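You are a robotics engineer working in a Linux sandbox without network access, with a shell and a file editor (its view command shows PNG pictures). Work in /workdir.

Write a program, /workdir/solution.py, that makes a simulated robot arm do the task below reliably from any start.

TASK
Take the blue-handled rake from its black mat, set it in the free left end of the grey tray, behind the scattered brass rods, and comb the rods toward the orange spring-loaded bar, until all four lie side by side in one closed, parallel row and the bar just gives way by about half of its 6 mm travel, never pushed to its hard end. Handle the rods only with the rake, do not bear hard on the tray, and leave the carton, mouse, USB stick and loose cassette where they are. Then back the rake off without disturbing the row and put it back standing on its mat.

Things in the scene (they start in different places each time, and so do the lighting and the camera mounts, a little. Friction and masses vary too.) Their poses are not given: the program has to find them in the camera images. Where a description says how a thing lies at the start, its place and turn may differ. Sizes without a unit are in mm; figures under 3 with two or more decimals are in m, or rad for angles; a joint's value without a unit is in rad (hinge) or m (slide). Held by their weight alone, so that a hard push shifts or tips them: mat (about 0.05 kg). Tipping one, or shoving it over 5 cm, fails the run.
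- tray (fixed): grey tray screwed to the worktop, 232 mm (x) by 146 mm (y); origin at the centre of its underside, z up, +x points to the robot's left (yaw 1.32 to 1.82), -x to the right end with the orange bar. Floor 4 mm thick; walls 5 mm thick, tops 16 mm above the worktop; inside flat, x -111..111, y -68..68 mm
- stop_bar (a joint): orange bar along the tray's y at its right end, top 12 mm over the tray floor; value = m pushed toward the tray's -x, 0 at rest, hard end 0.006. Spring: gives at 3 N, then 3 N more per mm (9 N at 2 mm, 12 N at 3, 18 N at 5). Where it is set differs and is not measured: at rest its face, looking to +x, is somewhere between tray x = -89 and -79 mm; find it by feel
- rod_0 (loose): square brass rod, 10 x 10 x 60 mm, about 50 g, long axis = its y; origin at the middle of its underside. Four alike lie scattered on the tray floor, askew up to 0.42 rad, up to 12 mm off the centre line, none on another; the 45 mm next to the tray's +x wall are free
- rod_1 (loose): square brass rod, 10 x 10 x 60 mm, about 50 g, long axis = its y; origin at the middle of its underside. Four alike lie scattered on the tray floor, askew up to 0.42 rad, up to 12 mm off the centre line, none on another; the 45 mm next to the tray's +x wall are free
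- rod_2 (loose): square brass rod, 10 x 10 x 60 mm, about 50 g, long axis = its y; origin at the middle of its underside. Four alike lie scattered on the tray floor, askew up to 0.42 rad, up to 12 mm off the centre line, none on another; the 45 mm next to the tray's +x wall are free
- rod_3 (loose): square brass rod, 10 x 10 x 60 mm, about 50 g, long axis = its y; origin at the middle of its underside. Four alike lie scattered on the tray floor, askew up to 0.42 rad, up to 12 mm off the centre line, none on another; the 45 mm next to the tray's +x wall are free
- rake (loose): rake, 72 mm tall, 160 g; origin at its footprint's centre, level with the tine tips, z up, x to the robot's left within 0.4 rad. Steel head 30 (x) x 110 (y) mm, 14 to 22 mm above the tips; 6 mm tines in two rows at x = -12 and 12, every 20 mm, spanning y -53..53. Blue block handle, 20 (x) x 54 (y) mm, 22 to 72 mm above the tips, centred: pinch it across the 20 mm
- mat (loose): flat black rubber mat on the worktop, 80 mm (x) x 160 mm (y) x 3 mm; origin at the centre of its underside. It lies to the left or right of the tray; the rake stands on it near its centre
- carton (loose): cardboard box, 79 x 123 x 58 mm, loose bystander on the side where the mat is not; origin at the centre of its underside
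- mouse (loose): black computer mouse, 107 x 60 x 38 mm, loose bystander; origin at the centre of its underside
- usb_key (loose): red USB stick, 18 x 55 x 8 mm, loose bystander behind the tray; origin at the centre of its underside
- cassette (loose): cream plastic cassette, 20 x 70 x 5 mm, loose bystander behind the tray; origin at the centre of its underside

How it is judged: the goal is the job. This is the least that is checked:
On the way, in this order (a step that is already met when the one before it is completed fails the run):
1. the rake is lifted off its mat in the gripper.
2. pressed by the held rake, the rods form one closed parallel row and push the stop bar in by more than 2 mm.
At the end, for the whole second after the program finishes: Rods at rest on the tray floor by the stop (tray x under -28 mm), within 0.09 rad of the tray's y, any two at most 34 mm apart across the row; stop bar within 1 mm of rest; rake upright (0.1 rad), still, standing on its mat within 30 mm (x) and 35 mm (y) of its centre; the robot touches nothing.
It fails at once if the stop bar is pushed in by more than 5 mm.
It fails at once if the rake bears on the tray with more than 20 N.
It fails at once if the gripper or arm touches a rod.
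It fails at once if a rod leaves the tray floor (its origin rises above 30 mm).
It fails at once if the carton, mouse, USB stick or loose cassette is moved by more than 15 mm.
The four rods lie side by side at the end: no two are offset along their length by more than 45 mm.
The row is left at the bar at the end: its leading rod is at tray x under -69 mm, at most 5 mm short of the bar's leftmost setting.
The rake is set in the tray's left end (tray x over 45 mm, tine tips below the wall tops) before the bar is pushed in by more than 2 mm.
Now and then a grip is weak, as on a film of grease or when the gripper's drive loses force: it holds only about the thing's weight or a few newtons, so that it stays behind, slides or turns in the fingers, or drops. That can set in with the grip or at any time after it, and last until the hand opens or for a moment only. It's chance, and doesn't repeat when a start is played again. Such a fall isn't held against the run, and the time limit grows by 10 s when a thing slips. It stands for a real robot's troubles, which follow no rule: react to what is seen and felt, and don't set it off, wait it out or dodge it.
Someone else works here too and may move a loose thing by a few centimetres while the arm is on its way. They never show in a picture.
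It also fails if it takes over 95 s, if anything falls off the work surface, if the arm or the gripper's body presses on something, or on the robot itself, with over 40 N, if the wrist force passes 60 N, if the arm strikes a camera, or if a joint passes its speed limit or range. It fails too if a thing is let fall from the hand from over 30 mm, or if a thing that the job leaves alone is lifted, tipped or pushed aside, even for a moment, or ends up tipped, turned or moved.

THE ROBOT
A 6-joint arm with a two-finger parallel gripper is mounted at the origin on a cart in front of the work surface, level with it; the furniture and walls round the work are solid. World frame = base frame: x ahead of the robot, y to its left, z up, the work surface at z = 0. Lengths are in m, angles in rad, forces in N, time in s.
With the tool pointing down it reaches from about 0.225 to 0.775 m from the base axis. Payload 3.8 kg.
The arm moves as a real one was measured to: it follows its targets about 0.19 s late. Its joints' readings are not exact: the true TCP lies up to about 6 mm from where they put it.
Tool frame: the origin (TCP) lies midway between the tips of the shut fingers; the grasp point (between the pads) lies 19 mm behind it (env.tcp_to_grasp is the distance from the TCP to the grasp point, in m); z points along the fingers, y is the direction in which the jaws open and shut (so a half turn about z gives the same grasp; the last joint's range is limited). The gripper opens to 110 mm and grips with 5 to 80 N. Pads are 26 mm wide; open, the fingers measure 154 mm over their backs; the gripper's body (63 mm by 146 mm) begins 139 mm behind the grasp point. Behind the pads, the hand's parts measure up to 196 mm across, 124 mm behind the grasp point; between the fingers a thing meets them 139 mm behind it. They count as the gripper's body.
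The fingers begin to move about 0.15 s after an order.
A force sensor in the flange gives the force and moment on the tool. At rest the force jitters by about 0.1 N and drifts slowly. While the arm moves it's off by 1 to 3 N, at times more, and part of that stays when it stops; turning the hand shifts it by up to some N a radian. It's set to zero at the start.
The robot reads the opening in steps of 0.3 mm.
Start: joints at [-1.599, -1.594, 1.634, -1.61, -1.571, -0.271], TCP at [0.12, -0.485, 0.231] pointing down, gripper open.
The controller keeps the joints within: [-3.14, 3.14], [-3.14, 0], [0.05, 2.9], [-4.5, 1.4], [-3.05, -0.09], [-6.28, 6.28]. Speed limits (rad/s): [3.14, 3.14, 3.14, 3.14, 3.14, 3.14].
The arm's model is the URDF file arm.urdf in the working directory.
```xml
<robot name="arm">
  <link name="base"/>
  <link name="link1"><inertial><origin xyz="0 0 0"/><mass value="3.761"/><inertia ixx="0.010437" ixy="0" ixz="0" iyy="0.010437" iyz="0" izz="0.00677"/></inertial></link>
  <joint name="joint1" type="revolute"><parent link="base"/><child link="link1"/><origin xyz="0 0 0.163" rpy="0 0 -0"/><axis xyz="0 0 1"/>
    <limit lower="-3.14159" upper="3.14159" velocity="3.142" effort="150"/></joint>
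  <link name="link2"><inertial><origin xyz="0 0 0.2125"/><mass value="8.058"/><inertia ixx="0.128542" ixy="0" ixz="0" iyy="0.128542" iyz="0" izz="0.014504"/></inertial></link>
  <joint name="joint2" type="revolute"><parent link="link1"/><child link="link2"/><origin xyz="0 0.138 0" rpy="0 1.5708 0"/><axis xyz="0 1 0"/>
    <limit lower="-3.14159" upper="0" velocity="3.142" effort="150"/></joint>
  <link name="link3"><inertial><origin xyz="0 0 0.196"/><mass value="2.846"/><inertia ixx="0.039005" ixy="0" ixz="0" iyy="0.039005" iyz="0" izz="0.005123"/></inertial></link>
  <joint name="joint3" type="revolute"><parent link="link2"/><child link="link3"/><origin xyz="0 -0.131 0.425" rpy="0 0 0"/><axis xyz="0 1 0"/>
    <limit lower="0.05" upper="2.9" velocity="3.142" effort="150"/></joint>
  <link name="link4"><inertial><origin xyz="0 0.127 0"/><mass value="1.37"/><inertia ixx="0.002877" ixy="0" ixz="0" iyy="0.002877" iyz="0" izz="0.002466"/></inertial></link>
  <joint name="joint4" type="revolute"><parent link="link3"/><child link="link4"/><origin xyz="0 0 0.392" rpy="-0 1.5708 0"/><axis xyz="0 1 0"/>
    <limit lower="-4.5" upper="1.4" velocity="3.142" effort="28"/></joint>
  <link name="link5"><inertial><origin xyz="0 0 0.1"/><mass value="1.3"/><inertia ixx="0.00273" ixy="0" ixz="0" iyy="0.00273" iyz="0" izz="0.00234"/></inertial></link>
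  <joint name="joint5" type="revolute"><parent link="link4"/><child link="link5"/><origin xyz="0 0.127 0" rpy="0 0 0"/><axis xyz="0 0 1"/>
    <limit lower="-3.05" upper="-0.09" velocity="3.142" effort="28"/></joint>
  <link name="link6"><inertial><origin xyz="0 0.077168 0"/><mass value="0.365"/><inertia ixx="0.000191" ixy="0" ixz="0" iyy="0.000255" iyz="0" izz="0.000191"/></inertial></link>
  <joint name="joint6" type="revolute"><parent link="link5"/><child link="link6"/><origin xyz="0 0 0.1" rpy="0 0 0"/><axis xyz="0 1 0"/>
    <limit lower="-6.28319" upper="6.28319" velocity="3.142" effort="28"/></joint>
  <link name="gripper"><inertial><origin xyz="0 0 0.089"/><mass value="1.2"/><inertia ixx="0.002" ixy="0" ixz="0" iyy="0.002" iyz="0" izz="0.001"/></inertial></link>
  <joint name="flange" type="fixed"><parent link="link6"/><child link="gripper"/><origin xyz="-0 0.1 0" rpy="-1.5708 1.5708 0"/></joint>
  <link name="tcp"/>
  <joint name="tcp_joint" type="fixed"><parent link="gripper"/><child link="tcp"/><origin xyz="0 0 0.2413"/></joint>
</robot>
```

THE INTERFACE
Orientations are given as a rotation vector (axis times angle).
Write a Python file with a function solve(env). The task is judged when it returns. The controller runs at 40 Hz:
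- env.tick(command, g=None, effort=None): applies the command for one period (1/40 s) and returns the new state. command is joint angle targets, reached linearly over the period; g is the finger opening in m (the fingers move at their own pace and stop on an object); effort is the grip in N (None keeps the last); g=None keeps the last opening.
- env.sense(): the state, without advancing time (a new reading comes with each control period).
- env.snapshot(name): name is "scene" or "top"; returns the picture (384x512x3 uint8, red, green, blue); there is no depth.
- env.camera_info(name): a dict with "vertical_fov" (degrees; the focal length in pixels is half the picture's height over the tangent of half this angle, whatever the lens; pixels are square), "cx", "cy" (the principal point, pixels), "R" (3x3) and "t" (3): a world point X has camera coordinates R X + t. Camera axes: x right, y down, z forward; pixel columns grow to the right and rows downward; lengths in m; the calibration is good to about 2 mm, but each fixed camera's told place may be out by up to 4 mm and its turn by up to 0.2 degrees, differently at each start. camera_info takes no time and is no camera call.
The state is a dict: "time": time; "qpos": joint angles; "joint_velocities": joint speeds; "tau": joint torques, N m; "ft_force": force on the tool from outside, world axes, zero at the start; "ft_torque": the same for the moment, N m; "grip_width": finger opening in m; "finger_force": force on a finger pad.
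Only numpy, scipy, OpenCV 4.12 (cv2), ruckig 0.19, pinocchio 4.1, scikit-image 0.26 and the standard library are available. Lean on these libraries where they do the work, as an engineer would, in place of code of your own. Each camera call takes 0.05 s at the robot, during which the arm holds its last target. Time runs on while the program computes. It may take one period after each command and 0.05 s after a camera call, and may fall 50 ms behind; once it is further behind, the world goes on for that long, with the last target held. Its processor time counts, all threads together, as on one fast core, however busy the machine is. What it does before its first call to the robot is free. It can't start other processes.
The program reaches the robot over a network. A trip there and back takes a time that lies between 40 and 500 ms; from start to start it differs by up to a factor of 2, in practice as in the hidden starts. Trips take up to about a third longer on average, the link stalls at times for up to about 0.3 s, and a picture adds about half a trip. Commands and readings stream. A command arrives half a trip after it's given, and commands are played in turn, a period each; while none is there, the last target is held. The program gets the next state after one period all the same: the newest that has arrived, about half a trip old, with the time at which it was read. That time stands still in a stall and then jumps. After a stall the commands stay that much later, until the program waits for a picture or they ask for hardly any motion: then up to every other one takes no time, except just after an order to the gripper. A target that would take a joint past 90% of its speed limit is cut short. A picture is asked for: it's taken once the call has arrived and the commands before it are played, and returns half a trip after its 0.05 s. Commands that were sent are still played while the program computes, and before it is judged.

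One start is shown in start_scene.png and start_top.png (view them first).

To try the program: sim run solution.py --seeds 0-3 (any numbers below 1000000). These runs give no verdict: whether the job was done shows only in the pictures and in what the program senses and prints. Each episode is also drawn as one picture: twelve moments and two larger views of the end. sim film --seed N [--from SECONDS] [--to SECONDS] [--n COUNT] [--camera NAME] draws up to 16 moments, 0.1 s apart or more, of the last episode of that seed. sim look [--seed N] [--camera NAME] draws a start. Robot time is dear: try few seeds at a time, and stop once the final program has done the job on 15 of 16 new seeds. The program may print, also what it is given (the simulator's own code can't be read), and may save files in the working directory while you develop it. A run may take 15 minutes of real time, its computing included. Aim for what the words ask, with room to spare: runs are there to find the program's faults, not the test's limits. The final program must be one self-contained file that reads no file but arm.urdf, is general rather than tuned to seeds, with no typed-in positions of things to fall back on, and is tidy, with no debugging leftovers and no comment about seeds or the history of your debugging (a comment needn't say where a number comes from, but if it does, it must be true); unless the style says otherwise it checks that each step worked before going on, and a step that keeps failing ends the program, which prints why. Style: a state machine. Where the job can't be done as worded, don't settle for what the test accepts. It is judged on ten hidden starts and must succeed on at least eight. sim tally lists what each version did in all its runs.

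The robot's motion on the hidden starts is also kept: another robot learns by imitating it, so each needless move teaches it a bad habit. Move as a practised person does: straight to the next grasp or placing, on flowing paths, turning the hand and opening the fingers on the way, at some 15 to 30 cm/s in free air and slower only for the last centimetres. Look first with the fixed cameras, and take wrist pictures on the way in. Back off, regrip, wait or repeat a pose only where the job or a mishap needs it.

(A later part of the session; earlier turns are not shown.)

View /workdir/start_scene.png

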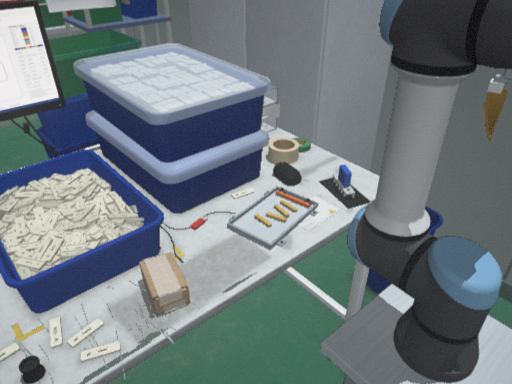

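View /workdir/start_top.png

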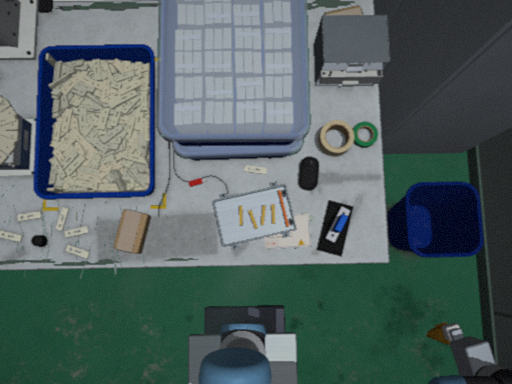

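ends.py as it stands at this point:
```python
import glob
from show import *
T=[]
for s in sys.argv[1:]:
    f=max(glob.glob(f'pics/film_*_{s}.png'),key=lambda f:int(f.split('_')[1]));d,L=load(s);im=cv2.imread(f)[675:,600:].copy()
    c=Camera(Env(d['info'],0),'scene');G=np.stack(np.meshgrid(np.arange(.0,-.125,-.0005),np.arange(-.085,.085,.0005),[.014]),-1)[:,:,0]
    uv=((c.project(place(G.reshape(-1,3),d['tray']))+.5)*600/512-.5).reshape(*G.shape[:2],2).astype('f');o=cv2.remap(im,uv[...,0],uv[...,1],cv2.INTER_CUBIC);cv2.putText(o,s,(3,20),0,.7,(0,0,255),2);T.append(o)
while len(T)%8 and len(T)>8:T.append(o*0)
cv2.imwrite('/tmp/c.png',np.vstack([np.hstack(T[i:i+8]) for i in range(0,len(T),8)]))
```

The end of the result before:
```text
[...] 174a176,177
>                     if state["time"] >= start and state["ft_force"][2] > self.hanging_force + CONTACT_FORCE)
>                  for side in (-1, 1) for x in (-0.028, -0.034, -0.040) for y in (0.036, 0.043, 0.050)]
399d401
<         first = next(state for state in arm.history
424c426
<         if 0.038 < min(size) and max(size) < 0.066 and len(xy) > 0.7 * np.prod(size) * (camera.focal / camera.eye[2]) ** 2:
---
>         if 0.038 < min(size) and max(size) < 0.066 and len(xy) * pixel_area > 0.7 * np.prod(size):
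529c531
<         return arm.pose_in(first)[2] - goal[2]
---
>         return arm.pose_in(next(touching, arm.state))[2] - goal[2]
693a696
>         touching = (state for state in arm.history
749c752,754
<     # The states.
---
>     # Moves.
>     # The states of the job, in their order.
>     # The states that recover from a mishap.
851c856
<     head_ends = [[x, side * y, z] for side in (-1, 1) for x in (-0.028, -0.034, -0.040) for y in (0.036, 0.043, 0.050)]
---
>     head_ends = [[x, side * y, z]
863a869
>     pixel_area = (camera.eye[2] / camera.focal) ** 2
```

```bash
cd /workdir && time sim run solution.py --seeds 200-203
```

```text
seed 200: ran (18.8 s, 0.16 s of it while the program computed)
  peaks (forces smoothed over 0.04 s; joint_speed as a share of its limit): {'wrist_N': 12.72, 'joint_speed': 0.25}
  printed:
    Done: the row is closed at the bar and the rake is back on its mat.
seed 201: ran (20.95 s, 0.27 s of it while the program computed)
  peaks (forces smoothed over 0.04 s; joint_speed as a share of its limit): {'wrist_N': 12.11, 'joint_speed': 0.31}
  printed:
    10.9 s: the grip gave way
    Done: the row is closed at the bar and the rake is back on its mat.
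seed 202: ran (19.26 s, 0.38 s of it while the program computed)
  peaks (forces smoothed over 0.04 s; joint_speed as a share of its limit): {'wrist_N': 12.28, 'joint_speed': 0.18}
  printed:
    Done: the row is closed at the bar and the rake is back on its mat.
seed 203: ran (20.83 s, 0.21 s of it while the program computed)
  peaks (forces smoothed over 0.04 s; joint_speed as a share of its limit): {'wrist_N': 12.37, 'joint_speed': 0.26}
  printed:
    6.6 s: the grip went weak
    Done: the row is closed at the bar and the rake is back on its mat.
seed 200 drawn, picture: /workdir/pics/film_38_200.png
seed 201 drawn, picture: /workdir/pics/film_38_201.png
seed 202 drawn, picture: /workdir/pics/film_38_202.png
seed 203 drawn, picture: /workdir/pics/film_38_203.png
4 run

real	2m0.923s
user	0m0.030s
sys	0m0.026s
```

View /workdir/pics/film_38_201.png

```bash
cd /workdir && cat > fin.py <<'EOF'
import sys, glob, cv2, numpy as np
rows=[]
for s in sys.argv[1:]:
    f=sorted(glob.glob(f'pics/film_*_{s}.png'), key=lambda p:int(p.split('_')[1]))[-1]
    im=cv2.imread(f)
    b=im[675:]
    b=b.copy()
    cv2.putText(b,s,(10,60),0,1.0,(0,0,255),2)
    rows.append(b)
cv2.imwrite('/tmp/c.png',np.vstack(rows))
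print(rows[0].shape)
EOF
python3 fin.py 200 201 202 203
```

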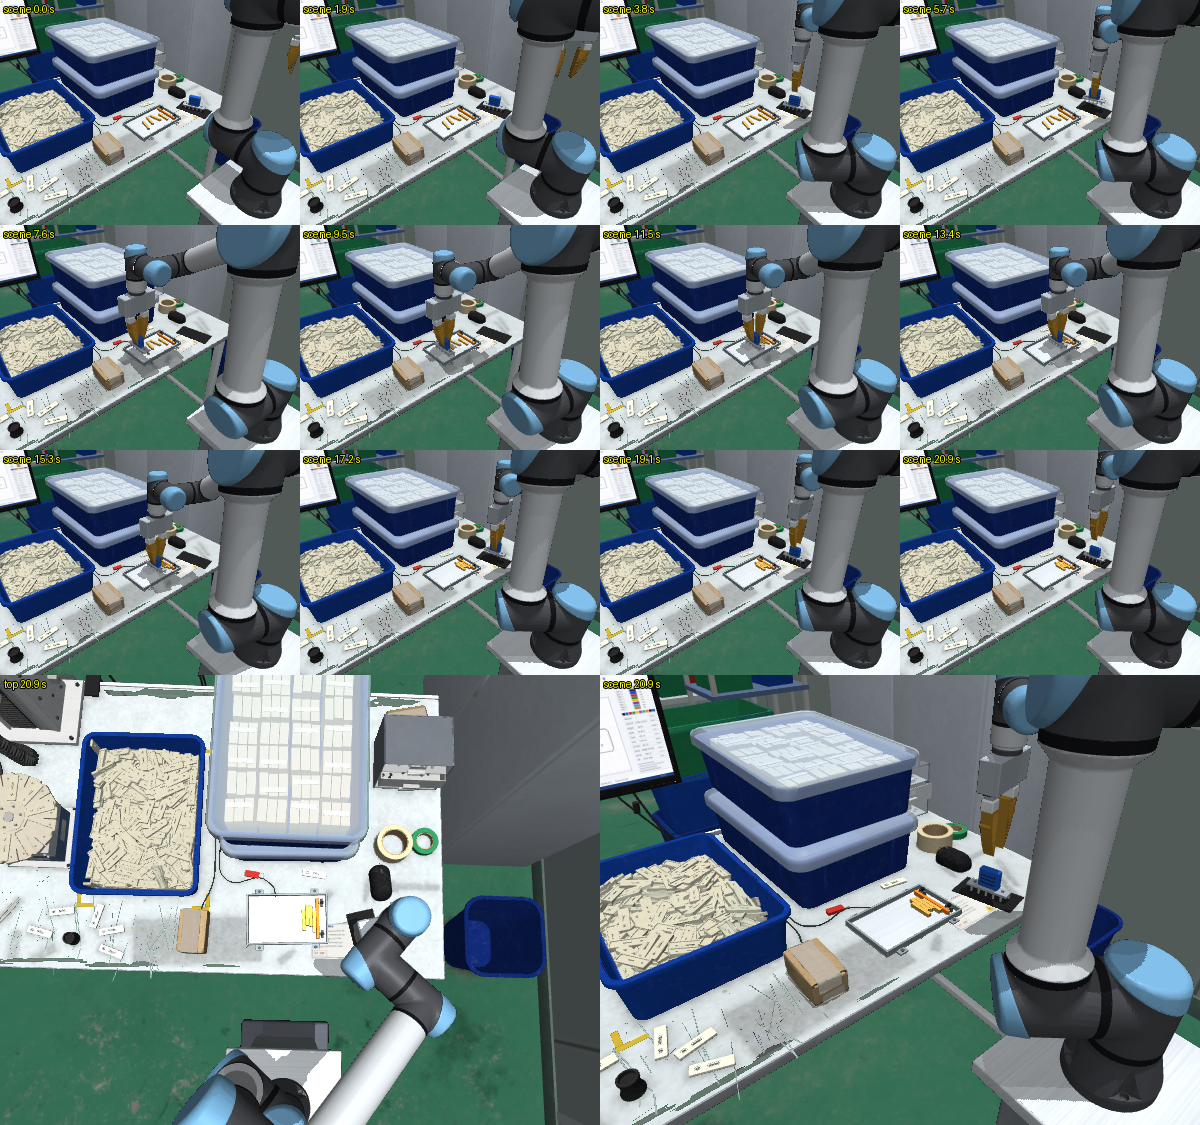

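```text
(450, 1200, 3)
```

```bash
cd /workdir && cat > fin.py <<'EOF'
import sys, glob, cv2, numpy as np
rows=[]
for s in sys.argv[1:]:
    f=sorted(glob.glob(f'pics/film_*_{s}.png'), key=lambda p:int(p.split('_')[1]))[-1]
    b=cv2.imread(f)[675:]
    t=cv2.resize(b[185:305,140:420],None,fx=2.5,fy=2.5,interpolation=cv2.INTER_CUBIC)
    c=cv2.resize(b[175:325,750:1050],None,fx=2,fy=2,interpolation=cv2.INTER_CUBIC)
    r=np.hstack([t,c])
    cv2.putText(r,s,(10,30),0,1.0,(0,0,255),2)
    rows.append(r)
cv2.imwrite('/tmp/c.png',np.vstack(rows))
EOF
python3 fin.py 200 201 202 203
```

View /tmp/c.png

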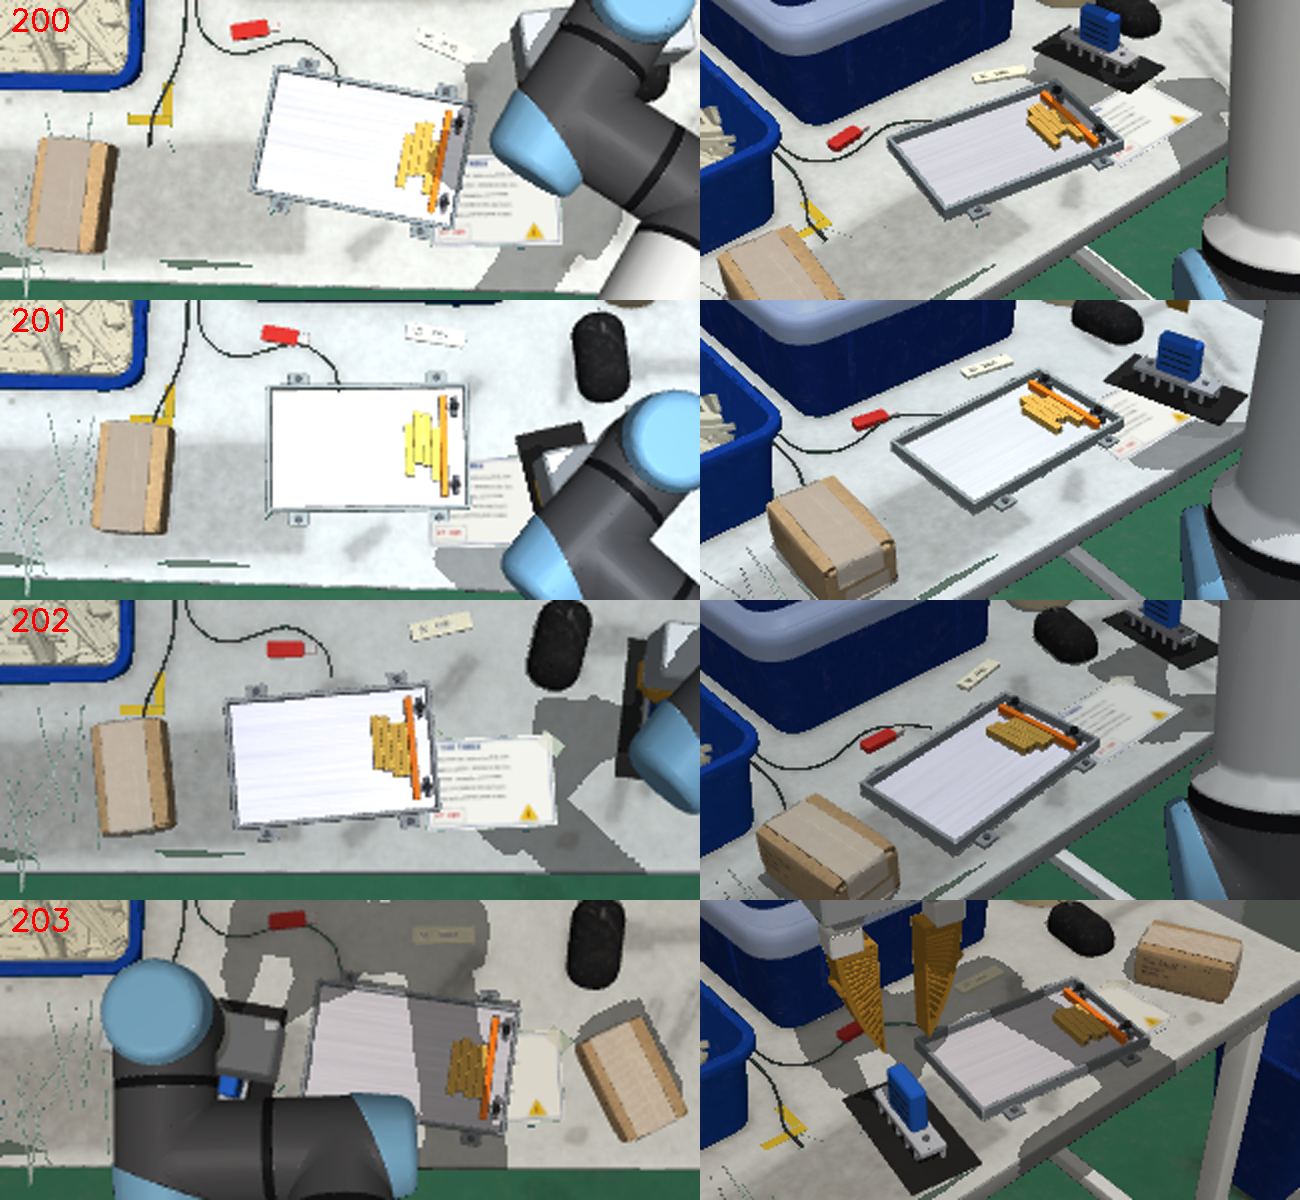

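```bash
cd /workdir && sim run solution.py --seeds 204-209 && python3 fin.py 204 205 206 207 208 209
```

View /tmp/c.png

```text
seed 204: ran (19.2 s, 0.25 s of it while the program computed)
  peaks (forces smoothed over 0.04 s; joint_speed as a share of its limit): {'wrist_N': 12.39, 'joint_speed': 0.26}
  printed:
    Done: the row is closed at the bar and the rake is back on its mat.
seed 205: ran (18.24 s, 0.08 s of it while the program computed)
  peaks (forces smoothed over 0.04 s; joint_speed as a share of its limit): {'wrist_N': 12.34, 'joint_speed': 0.24}
  printed:
    Done: the row is closed at the bar and the rake is back on its mat.
seed 206: ran (18.8 s, 0.07 s of it while the program computed)
  peaks (forces smoothed over 0.04 s; joint_speed as a share of its limit): {'wrist_N': 12.53, 'joint_speed': 0.28}
  printed:
    Done: the row is closed at the bar and the rake is back on its mat.
seed 207: ran (20.74 s, 0.16 s of it while the program computed)
  peaks (forces smoothed over 0.04 s; joint_speed as a share of its limit): {'wrist_N': 12.44, 'joint_speed': 0.24}
  printed:
    Done: the row is closed at the bar and the rake is back on its mat.
seed 208: ran (19.76 s, 0.11 s of it while the program computed)
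  peaks (forces smoothed over 0.04 s; joint_speed as a share of its limit): {'wrist_N': 12.64, 'joint_speed': 0.32}
  printed:
    Done: the row is closed at the bar and the rake is back on its mat.
seed 209: ran (19.37 s, 0.07 s of it while the program computed)
  peaks (forces smoothed over 0.04 s; joint_speed as a share of its limit): {'wrist_N': 12.56, 'joint_speed': 0.3}
  printed:
    Done: the row is closed at the bar and the rake is back on its mat.
seed 204 drawn, picture: /workdir/pics/film_44_204.png
seed 205 drawn, picture: /workdir/pics/film_44_205.png
seed 206 drawn, picture: /workdir/pics/film_44_206.png
seed 207 drawn, picture: /workdir/pics/film_44_207.png
seed 208 drawn, picture: /workdir/pics/film_44_208.png
seed 209 drawn, picture: /workdir/pics/film_44_209.png
6 run
```

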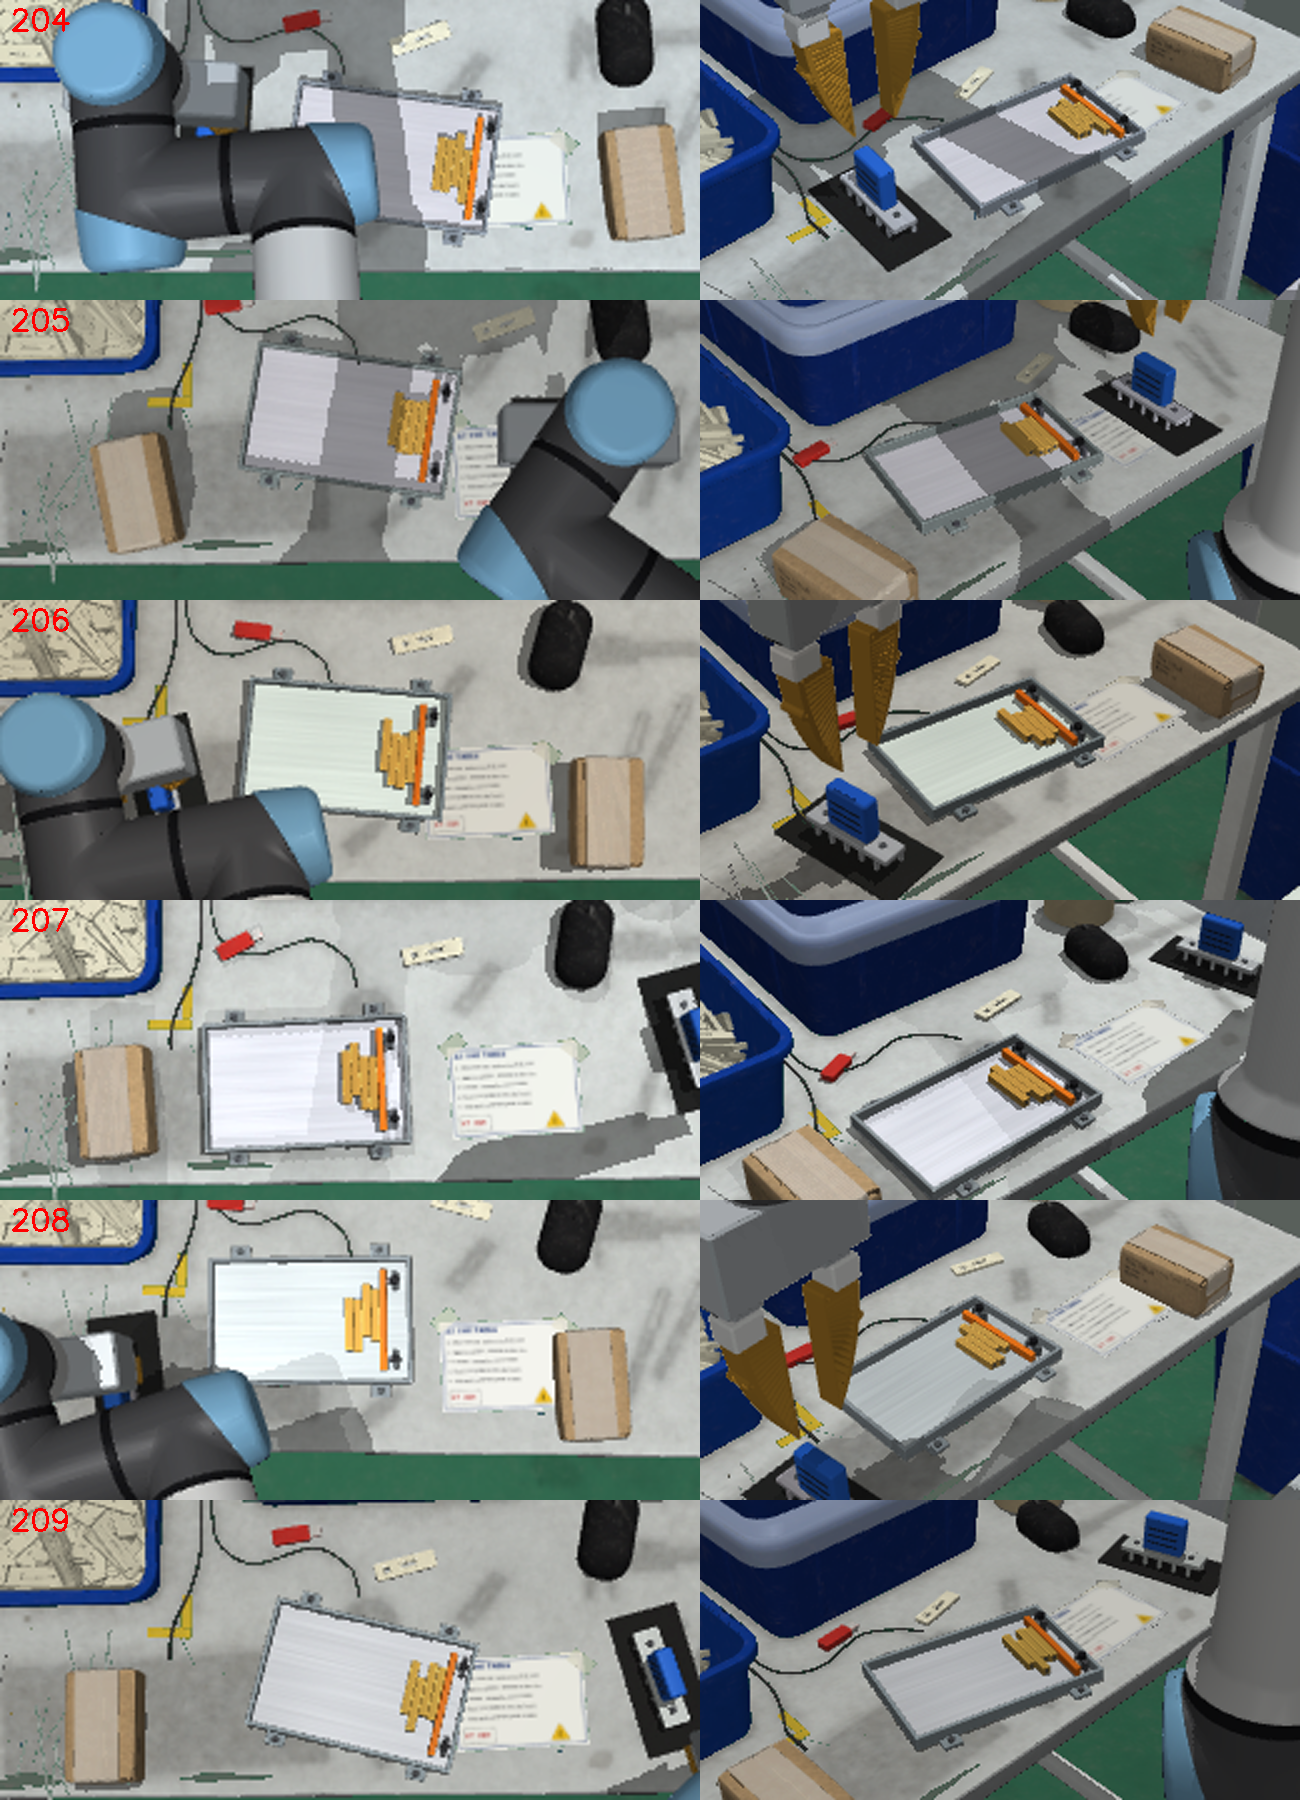

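```bash
cd /workdir && sim run solution.py --seeds 210-215 && python3 fin.py 210 211 212 213 214 215
```

View /tmp/c.png

View /workdir/pics/film_44_208.png

```text
seed 210: ran (18.98 s, 0.16 s of it while the program computed)
  peaks (forces smoothed over 0.04 s; joint_speed as a share of its limit): {'wrist_N': 12.8, 'joint_speed': 0.28}
  printed:
    Done: the row is closed at the bar and the rake is back on its mat.
seed 211: ran (23.57 s, 0.28 s of it while the program computed)
  peaks (forces smoothed over 0.04 s; joint_speed as a share of its limit): {'wrist_N': 12.7, 'joint_speed': 0.32}
  printed:
    7.3 s: the grip went weak
    Done: the row is closed at the bar and the rake is back on its mat.
seed 212: ran (18.97 s, 0.29 s of it while the program computed)
  peaks (forces smoothed over 0.04 s; joint_speed as a share of its limit): {'wrist_N': 12.37, 'joint_speed': 0.31}
  printed:
    Done: the row is closed at the bar and the rake is back on its mat.
seed 213: ran (21.27 s, 0.25 s of it while the program computed)
  peaks (forces smoothed over 0.04 s; joint_speed as a share of its limit): {'wrist_N': 12.54, 'joint_speed': 0.28}
  printed:
    6.8 s: the grip went weak
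    Done: the row is closed at the bar and the rake is back on its mat.
seed 214: ran (19.71 s, 0.06 s of it while the program computed)
  peaks (forces smoothed over 0.04 s; joint_speed as a share of its limit): {'wrist_N': 12.61, 'joint_speed': 0.37}
  printed:
    Done: the row is closed at the bar and the rake is back on its mat.
seed 215: ran (21.12 s, 0.07 s of it while the program computed)
  peaks (forces smoothed over 0.04 s; joint_speed as a share of its limit): {'wrist_N': 13.15, 'joint_speed': 0.32}
  printed:
    9.4 s: the rake has shifted in the fingers
    Done: the row is closed at the bar and the rake is back on its mat.
seed 210 drawn, picture: /workdir/pics/film_50_210.png
seed 211 drawn, picture: /workdir/pics/film_50_211.png
seed 212 drawn, picture: /workdir/pics/film_50_212.png
seed 213 drawn, picture: /workdir/pics/film_50_213.png
seed 214 drawn, picture: /workdir/pics/film_50_214.png
seed 215 drawn, picture: /workdir/pics/film_50_215.png
6 run
```

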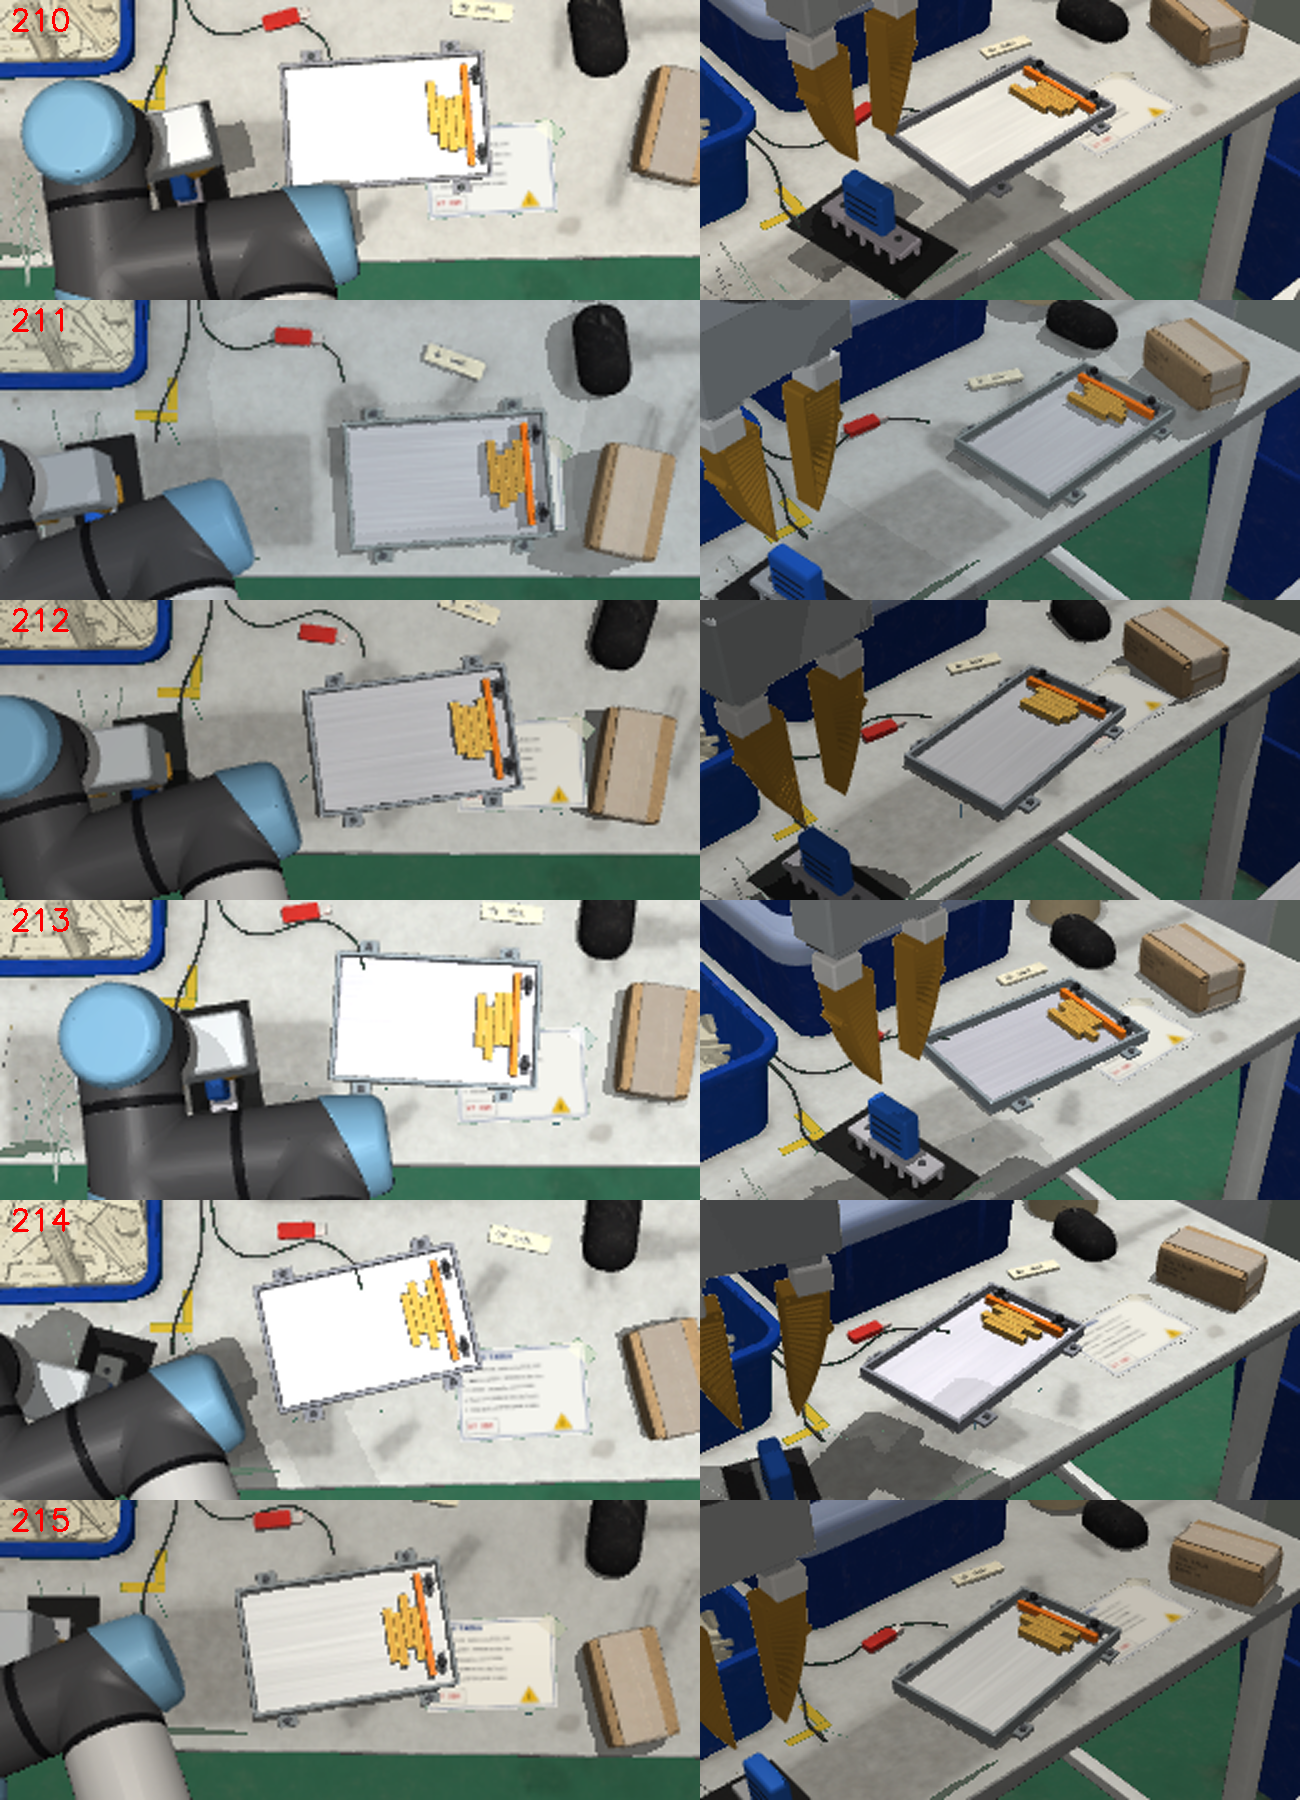

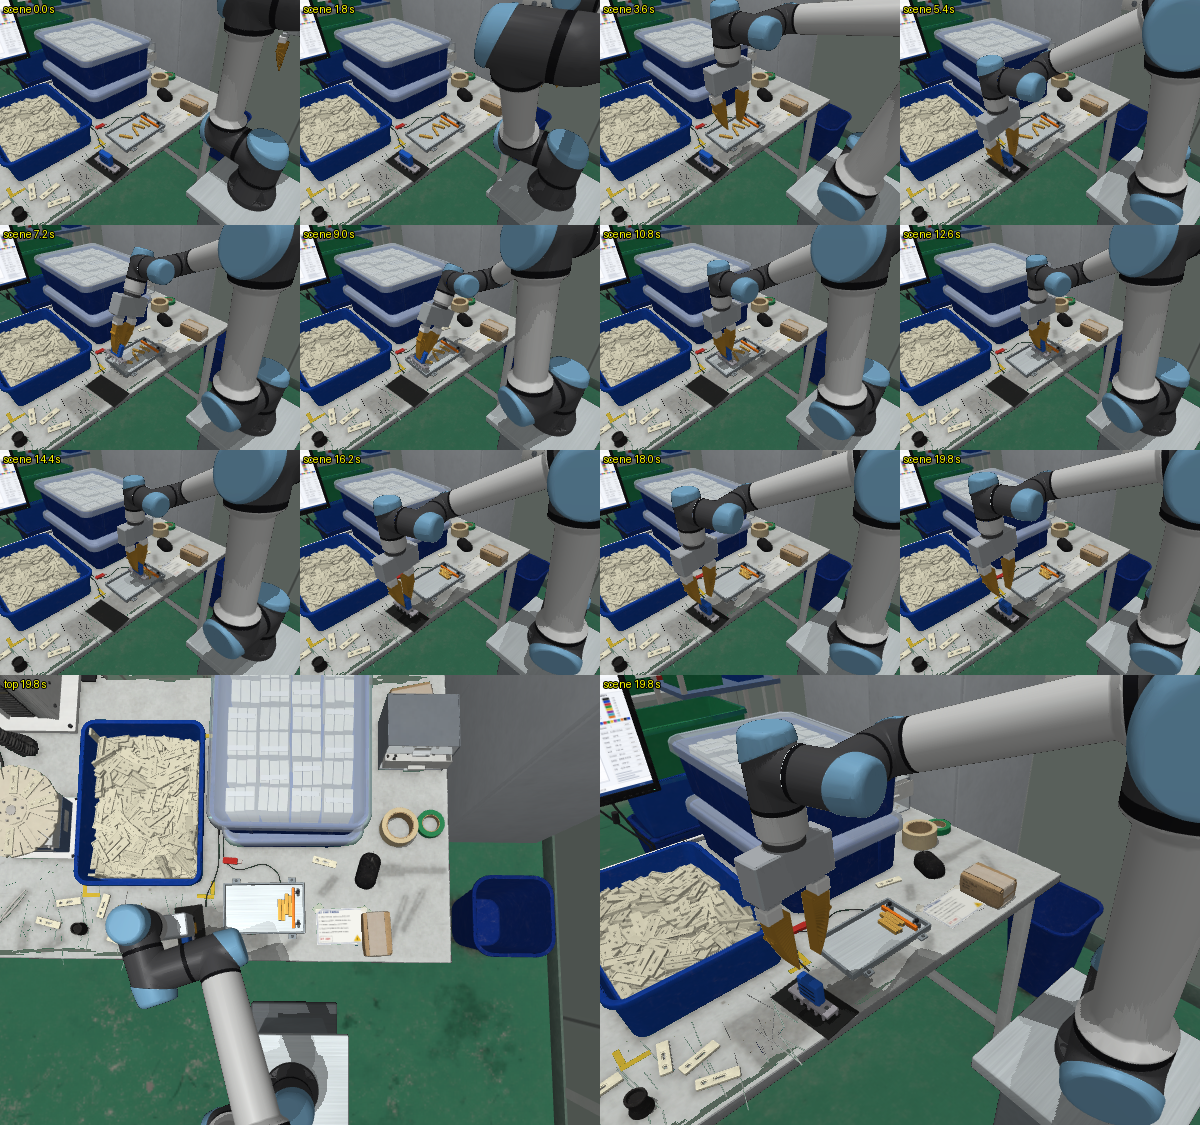

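```bash
cd /workdir && python3 - <<'EOF'
import cv2, numpy as np
t=[]
for s in (211,212,214,215):
    b=cv2.imread(f'pics/film_50_{s}.png')[675:]
    c=cv2.resize(b[250:390,700:900],None,fx=3,fy=3,interpolation=cv2.INTER_CUBIC)
    cv2.putText(c,str(s),(10,30),0,1.0,(0,0,255),2); t.append(c)
cv2.imwrite('/tmp/c.png',np.vstack([np.hstack(t[:2]),np.hstack(t[2:])]))
EOF
sim tally | tail -40; grep -n -i "seed\|debug\|open(" solution.py; python3 -m pyflakes solution.py 2>&1 | head
```

View /tmp/c.png

```text
versions 1-2: 6 runs
version 3, dev.py: 4 runs, on seeds 0-3; peak wrist force 12 N, highest fall 0 mm, largest shift of a thing to be left alone 0 mm
version 4, dev.py: 8 runs, on seeds 4-11; peak wrist force 13 N, highest fall 0 mm, largest shift of a thing to be left alone 0 mm
version 5, dev.py: 4 runs, on seeds 11,17,51,54; peak wrist force 12 N, highest fall 0 mm, largest shift of a thing to be left alone 0 mm
version 6, dev.py: 2 runs, on seeds 26,51; peak wrist force 19 N, highest fall 0 mm, largest shift of a thing to be left alone 0 mm
version 7, dev.py: 4 runs, on seeds 110,118,129,153; peak wrist force 14 N, highest fall 0 mm, largest shift of a thing to be left alone 0 mm
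version 8, dev.py: 1 runs, on seeds 12; peak wrist force 2 N, highest fall 28 mm, largest shift of a thing to be left alone 0 mm
version 9, dev.py: 1 runs, on seeds 13; peak wrist force 13 N, highest fall 1 mm, largest shift of a thing to be left alone 0 mm
version 10, dev.py: 1 runs, on seeds 14; peak wrist force 12 N, highest fall 40 mm, largest shift of a thing to be left alone 0 mm
version 11, dev.py: 1 runs, on seeds 14; peak wrist force 13 N, highest fall 52 mm, largest shift of a thing to be left alone 0 mm
version 12, dev.py: 1 runs, on seeds 12; peak wrist force 13 N, highest fall 49 mm, largest shift of a thing to be left alone 0 mm
version 13, dev.py: 1 runs, on seeds 15; peak wrist force 12 N, highest fall 2 mm, largest shift of a thing to be left alone 0 mm
version 14, solution.py as it stands: 16 runs, on seeds 200-215; peak wrist force 13 N, highest fall 0 mm, largest shift of a thing to be left alone 0 mm
543:    def open(self, opening):
920:        self.arm.open(OPENING - 0.01)
981:        arm.open(HANDLE_LENGTH + 0.022)
991:        arm.open(CAGE_OPENING)
```

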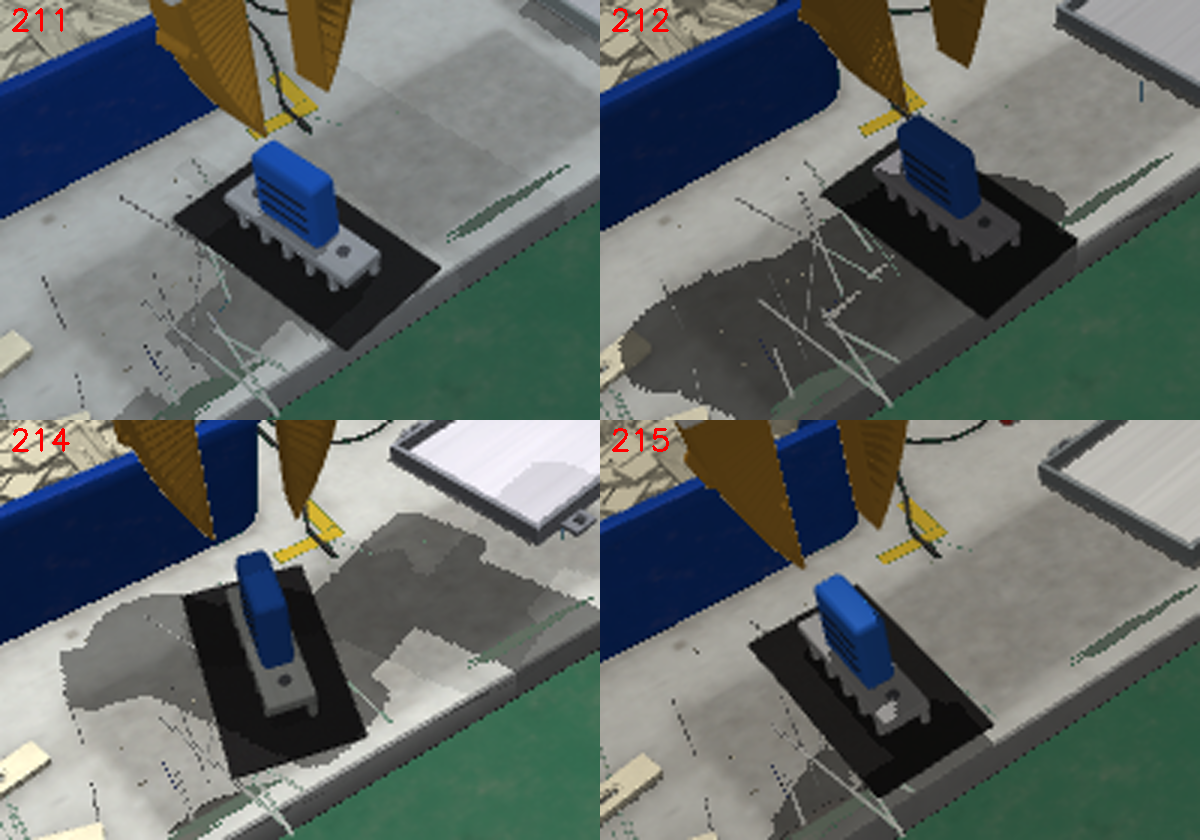

